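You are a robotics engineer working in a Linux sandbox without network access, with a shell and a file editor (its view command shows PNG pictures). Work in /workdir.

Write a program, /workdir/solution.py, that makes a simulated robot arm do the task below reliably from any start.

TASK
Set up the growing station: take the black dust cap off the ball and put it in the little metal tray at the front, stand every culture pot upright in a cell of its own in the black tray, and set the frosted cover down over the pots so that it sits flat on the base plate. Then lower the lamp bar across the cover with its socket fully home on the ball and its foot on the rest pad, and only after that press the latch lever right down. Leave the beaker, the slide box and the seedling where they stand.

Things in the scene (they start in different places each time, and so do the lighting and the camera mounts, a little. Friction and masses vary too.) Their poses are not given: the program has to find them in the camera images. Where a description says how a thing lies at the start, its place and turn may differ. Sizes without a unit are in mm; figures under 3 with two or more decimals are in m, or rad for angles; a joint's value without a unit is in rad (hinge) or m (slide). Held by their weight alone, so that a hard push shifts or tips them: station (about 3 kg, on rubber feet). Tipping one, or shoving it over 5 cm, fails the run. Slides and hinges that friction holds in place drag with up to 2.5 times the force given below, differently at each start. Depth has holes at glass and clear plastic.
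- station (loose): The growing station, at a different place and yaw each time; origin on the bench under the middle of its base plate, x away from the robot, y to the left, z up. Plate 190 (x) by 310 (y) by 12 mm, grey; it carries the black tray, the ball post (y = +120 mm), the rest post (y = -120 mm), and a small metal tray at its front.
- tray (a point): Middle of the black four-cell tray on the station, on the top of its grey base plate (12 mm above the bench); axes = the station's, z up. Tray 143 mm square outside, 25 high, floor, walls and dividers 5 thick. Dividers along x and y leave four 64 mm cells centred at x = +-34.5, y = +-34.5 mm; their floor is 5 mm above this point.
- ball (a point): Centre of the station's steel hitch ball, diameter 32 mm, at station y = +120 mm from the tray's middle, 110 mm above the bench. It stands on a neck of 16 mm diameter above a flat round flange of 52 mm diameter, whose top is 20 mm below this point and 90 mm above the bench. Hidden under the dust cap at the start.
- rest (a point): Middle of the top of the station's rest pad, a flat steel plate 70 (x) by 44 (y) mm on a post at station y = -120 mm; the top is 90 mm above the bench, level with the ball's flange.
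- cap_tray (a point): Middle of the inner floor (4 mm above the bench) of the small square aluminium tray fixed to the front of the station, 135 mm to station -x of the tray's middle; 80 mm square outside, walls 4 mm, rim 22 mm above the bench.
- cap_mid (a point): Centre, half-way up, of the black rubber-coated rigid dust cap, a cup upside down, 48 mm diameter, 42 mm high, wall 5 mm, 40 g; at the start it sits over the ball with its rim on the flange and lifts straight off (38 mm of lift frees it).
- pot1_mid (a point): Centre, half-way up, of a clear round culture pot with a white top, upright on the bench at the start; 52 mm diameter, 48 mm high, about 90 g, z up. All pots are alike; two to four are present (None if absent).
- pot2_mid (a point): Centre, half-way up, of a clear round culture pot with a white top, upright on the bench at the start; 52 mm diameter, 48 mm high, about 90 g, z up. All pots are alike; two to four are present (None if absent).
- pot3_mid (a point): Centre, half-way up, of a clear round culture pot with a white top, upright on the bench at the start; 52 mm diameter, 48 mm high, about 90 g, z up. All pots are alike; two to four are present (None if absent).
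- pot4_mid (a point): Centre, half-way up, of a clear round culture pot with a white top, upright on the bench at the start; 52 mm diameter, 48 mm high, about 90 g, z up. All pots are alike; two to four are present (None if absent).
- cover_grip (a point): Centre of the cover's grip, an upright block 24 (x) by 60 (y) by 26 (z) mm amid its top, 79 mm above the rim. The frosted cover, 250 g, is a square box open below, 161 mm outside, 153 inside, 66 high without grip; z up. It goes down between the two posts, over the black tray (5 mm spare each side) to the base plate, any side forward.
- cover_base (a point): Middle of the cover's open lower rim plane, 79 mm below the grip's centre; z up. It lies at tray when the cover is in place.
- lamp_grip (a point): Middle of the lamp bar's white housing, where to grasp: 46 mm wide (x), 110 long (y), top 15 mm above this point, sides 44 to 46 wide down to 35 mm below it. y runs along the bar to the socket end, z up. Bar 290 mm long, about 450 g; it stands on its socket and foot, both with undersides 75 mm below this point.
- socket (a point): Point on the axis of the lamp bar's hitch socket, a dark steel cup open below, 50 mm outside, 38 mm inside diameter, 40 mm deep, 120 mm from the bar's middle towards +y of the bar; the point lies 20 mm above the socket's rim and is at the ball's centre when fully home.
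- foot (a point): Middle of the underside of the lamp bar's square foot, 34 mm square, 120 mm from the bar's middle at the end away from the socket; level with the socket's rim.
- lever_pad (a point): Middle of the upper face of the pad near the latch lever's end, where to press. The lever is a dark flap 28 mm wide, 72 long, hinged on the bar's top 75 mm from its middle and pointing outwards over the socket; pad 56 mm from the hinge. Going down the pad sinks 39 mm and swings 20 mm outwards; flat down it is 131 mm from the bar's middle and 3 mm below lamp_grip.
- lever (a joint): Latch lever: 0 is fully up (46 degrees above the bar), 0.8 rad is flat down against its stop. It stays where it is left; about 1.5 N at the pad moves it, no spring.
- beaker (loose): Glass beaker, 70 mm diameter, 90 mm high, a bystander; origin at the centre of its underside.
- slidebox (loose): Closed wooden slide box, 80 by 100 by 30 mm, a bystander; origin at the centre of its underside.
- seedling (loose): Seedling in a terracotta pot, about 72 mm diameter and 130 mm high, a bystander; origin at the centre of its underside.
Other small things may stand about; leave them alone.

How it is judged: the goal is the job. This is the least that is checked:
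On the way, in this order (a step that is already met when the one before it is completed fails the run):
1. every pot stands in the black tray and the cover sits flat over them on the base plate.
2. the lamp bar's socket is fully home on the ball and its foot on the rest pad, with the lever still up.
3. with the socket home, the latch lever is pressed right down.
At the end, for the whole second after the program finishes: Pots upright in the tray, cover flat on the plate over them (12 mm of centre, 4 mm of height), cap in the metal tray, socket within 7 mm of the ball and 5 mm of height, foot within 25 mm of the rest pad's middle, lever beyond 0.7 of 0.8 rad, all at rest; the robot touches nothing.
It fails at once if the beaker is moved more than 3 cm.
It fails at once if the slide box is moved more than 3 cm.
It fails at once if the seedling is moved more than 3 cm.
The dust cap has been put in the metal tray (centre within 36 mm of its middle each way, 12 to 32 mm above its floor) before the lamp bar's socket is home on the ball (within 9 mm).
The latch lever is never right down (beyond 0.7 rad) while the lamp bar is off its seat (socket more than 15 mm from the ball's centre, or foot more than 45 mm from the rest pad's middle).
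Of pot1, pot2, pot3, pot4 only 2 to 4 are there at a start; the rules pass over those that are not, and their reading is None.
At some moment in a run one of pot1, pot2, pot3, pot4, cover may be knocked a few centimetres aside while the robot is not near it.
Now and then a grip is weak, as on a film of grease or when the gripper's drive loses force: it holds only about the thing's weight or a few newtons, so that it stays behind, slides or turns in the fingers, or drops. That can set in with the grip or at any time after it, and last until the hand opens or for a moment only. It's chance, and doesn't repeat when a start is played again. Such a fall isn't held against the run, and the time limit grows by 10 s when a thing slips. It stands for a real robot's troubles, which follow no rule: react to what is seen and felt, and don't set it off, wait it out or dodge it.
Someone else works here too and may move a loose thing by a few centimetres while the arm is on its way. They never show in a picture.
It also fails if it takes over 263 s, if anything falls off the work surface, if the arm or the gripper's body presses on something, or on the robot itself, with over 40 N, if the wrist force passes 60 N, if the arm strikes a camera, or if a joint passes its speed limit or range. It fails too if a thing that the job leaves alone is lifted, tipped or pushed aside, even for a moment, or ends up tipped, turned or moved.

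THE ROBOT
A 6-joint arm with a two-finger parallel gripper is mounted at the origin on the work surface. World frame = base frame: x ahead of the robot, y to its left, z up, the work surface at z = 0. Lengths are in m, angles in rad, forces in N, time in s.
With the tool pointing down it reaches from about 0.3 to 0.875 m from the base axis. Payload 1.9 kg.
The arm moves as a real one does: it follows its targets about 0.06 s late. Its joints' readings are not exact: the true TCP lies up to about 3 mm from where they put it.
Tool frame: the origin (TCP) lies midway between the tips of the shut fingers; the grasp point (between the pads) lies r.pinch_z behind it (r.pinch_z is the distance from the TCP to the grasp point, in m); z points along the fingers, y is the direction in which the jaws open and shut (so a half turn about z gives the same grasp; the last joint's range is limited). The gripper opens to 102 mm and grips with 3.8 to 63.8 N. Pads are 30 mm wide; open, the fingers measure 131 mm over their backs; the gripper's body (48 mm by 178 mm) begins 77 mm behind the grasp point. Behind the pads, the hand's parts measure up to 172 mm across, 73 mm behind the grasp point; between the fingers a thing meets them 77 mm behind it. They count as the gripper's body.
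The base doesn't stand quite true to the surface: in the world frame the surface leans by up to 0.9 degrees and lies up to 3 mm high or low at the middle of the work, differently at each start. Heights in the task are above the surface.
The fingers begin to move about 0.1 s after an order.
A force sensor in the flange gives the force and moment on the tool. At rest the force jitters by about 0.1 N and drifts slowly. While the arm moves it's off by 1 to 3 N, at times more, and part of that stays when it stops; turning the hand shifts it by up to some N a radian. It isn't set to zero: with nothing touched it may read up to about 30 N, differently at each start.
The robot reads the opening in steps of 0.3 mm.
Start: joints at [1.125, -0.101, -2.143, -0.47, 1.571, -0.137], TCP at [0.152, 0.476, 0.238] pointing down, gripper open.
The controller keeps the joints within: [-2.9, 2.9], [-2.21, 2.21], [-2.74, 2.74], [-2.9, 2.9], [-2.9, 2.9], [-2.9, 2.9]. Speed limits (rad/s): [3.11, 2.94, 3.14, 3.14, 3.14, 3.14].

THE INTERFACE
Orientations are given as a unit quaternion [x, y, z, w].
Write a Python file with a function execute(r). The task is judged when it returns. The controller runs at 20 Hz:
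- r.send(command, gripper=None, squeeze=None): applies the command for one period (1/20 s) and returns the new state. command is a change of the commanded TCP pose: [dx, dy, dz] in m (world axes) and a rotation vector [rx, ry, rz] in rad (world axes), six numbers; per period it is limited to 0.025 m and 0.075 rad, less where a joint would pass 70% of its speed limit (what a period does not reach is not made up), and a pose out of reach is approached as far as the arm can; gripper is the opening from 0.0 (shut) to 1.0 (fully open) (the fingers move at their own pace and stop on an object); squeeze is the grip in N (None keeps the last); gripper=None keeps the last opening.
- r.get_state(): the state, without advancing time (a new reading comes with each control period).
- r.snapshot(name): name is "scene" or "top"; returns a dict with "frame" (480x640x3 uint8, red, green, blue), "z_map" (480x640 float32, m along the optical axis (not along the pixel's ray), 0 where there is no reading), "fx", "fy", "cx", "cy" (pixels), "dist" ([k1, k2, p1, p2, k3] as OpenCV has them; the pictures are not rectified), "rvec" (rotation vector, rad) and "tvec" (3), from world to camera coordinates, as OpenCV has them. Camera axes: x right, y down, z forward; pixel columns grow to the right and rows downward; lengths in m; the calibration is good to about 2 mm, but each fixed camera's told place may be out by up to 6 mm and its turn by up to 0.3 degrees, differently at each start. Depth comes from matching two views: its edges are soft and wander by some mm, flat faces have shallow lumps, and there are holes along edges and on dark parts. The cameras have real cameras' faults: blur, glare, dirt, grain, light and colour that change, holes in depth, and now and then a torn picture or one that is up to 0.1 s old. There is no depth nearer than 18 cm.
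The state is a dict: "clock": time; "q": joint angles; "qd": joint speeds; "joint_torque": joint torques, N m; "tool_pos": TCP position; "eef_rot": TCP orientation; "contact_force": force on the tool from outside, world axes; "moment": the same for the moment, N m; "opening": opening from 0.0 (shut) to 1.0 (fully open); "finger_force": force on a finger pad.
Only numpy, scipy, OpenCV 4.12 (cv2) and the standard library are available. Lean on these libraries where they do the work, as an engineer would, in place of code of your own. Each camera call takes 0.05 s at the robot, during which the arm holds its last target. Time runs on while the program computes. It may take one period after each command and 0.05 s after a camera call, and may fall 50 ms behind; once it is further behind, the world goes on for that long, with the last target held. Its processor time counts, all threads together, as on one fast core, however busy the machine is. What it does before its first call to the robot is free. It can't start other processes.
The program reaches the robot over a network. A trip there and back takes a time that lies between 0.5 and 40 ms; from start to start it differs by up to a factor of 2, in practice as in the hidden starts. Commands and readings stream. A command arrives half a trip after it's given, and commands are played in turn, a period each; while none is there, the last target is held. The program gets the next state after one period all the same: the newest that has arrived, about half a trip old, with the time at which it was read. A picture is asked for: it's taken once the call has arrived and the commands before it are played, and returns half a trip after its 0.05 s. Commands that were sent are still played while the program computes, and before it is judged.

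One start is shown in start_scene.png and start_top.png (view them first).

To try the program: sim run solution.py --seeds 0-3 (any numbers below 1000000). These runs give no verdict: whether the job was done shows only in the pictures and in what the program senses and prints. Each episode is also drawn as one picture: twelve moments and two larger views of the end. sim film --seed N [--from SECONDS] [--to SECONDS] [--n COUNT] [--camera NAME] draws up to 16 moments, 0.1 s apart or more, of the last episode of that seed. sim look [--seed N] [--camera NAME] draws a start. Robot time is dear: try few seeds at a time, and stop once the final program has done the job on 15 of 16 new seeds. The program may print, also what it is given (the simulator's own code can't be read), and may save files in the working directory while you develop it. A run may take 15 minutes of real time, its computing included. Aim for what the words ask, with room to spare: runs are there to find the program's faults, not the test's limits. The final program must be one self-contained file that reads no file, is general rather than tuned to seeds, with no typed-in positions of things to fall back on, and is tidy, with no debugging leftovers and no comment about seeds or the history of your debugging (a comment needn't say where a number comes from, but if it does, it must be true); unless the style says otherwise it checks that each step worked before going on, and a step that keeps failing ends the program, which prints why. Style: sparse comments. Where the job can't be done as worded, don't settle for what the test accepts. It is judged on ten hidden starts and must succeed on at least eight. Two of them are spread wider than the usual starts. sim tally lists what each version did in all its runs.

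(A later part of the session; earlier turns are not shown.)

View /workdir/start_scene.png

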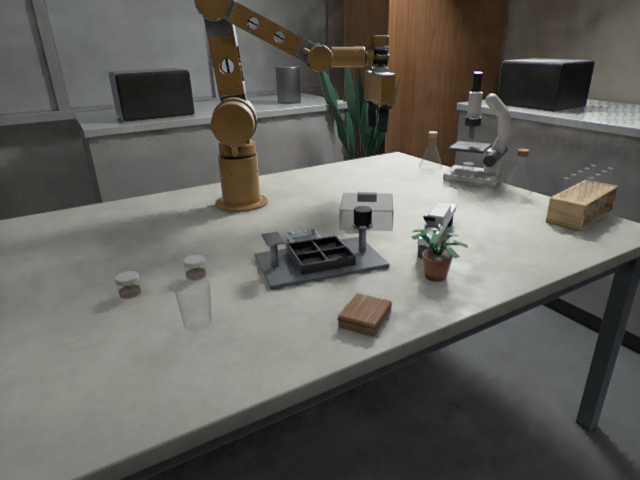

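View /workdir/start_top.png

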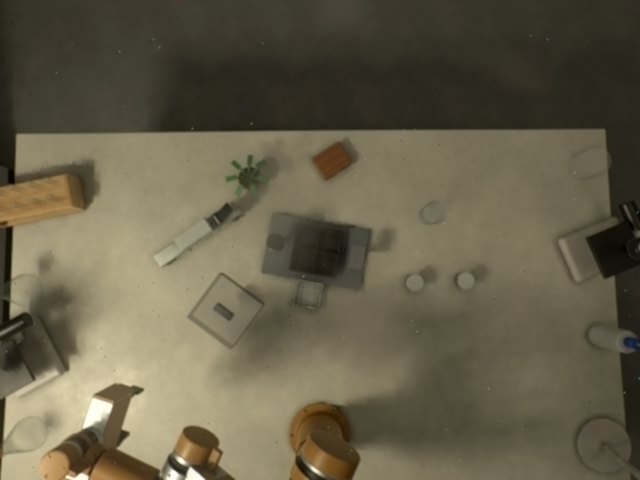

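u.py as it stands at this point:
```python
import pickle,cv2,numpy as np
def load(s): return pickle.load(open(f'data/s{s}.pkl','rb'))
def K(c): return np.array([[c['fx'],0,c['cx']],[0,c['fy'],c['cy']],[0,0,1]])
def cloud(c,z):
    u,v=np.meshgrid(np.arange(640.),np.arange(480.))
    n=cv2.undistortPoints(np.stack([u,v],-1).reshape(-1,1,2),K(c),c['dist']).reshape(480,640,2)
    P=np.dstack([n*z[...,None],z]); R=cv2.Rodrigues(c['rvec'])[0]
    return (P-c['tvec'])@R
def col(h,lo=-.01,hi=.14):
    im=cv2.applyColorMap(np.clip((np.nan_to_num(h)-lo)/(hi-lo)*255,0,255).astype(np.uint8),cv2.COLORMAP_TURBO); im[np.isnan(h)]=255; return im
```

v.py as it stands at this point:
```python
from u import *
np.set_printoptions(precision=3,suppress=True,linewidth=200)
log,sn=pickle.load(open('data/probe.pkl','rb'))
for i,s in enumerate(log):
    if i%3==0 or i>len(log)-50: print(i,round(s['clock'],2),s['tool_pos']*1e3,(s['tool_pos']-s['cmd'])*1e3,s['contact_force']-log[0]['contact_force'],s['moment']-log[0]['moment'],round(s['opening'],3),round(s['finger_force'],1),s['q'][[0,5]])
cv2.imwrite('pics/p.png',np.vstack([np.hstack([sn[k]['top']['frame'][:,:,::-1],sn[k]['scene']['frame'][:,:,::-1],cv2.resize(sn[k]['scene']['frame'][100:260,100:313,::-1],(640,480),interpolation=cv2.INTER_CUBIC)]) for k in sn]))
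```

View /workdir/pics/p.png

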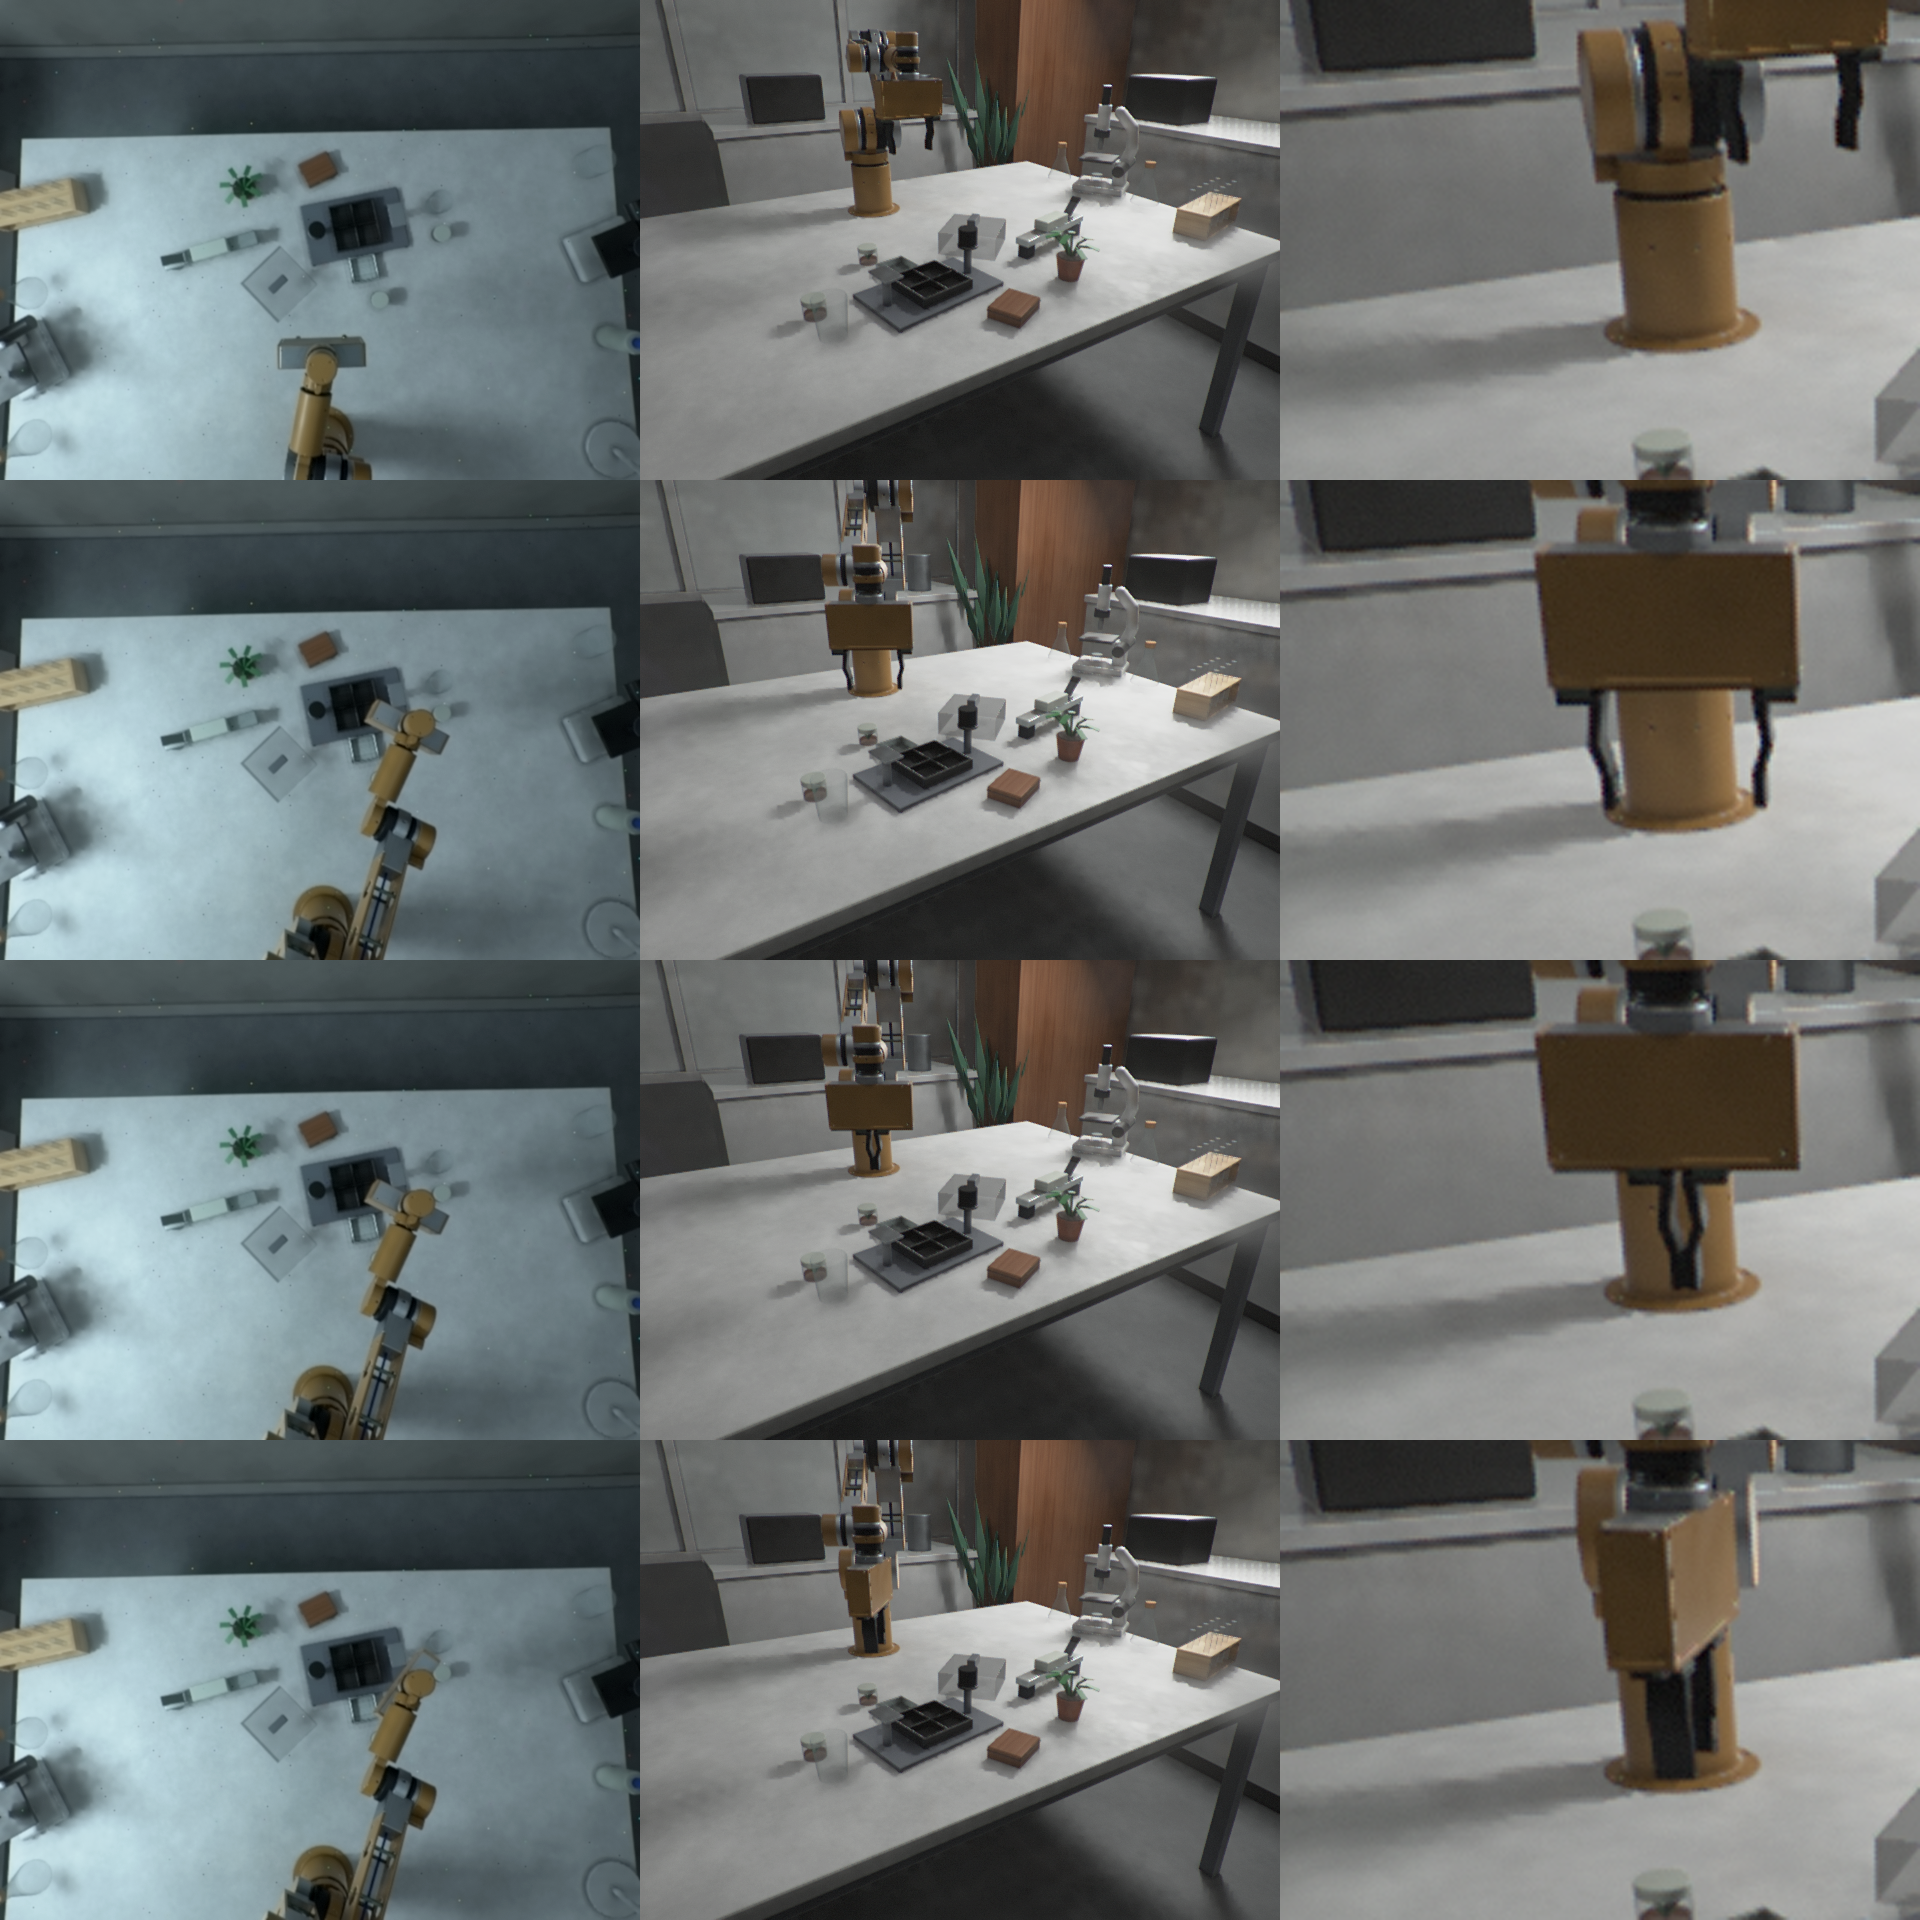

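```bash
cd /workdir; cat > v.py <<'E'
from u import *
import warnings; warnings.simplefilter('ignore')
log,sn=pickle.load(open('data/probe.pkl','rb'))
fr=load(1)['top'][:2]+[sn[k]['top'] for k in('park','half')]
rows=[]
for c in fr:
    h=cloud(c,np.where(c['z_map']>0,c['z_map'],np.nan))[...,2]
    rows.append(cv2.resize(col(h)[195:325,150:470],None,fx=3,fy=3,interpolation=0))
A=np.vstack([np.hstack(rows[:2]),np.hstack(rows[2:])])
B=[]
for s,(u,v) in((4,(210,292)),(12,(200,283)),(6,(258,260))):
    im=np.mean([c['frame'][:,:,::-1] for c in load(s)['top']],0).astype(np.uint8)
    B.append(cv2.resize(im[v-55:v+55,u-64:u+64],None,fx=5,fy=5,interpolation=cv2.INTER_CUBIC))
C=[]
for s,(u,v) in((4,(385,215)),(12,(385,215)),(6,(365,240))):
    im=np.mean([c['frame'][:,:,::-1] for c in load(s)['scene']],0).astype(np.uint8)
    C.append(cv2.resize(im[v-45:v+45,u-64:u+64],None,fx=5,fy=5,interpolation=cv2.INTER_CUBIC))
cv2.imwrite('pics/p.png',np.vstack([A,np.hstack(B),np.hstack(C)]))
# plane residual
R=[]
for s in range(16):
    d=load(s)['top'];Z=np.nanmean([np.where(c['z_map']>0,c['z_map'],np.nan) for c in d],0)
    P=cloud(d[0],Z).reshape(-1,3);P=P[(P[:,0]>.15)&(P[:,0]<.85)&(abs(P[:,1])<.6)&(abs(P[:,2])<.03)]
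    x,y=P[:,0]-.5,P[:,1];M=np.c_[x*0+1,x,y,x*x,y*y,x*y];m=np.ones(len(P),bool)
    for t in(.01,.006,.005,.005): k=np.linalg.lstsq(M[m],P[m,2],rcond=None)[0];m=abs(M@k-P[:,2])<t
    print(s,(k*1e3).round(1),(M@k-P[:,2])[m].std().round(4))
E
python3 v.py
```

View /workdir/pics/p.png

```text
0 [ 3.1 -0.5 10.1 -2.9 -1.6  0.2] 0.002
1 [ -2.8 -13.7   4.3  -1.4  -1.5  -0.6] 0.0021
2 [-3.5  5.1 10.8 -1.1 -1.3  0.3] 0.0021
3 [ 1.8 14.1  1.   1.2 -0.7  1.7] 0.0021
4 [ -3.3 -10.6  -2.9  -0.6  -0.7  -0.6] 0.0021
5 [ 6.3 -1.5 13.2 -3.4 -1.3 -0.8] 0.0021
6 [  1.3 -10.6  -1.9  -3.3   0.   -0.6] 0.0021
7 [ 1.8 11.  11.4 -0.5 -1.1  0.1] 0.0021
8 [ 3.9 -5.1 -1.1  3.9 -0.9 -0.7] 0.0021
9 [  1.2 -10.   -5.7  -5.6  -1.3   0.4] 0.0021
10 [ 12.7 -11.5   9.8  -7.4  -0.6  -0.9] 0.0021
11 [ 0.5  2.  -5.9 -5.3 -0.3  0.6] 0.0021
12 [ 0.2 11.9 -3.9  1.1 -0.3 -0.2] 0.0021
13 [10.  -5.4  4.  -0.5 -2.   0.4] 0.0021
14 [-8.3  5.5 -6.9 -2.  -1.4  0.2] 0.0021
15 [-0.7 -1.  13.6  0.7 -1.   1.3] 0.0021
```

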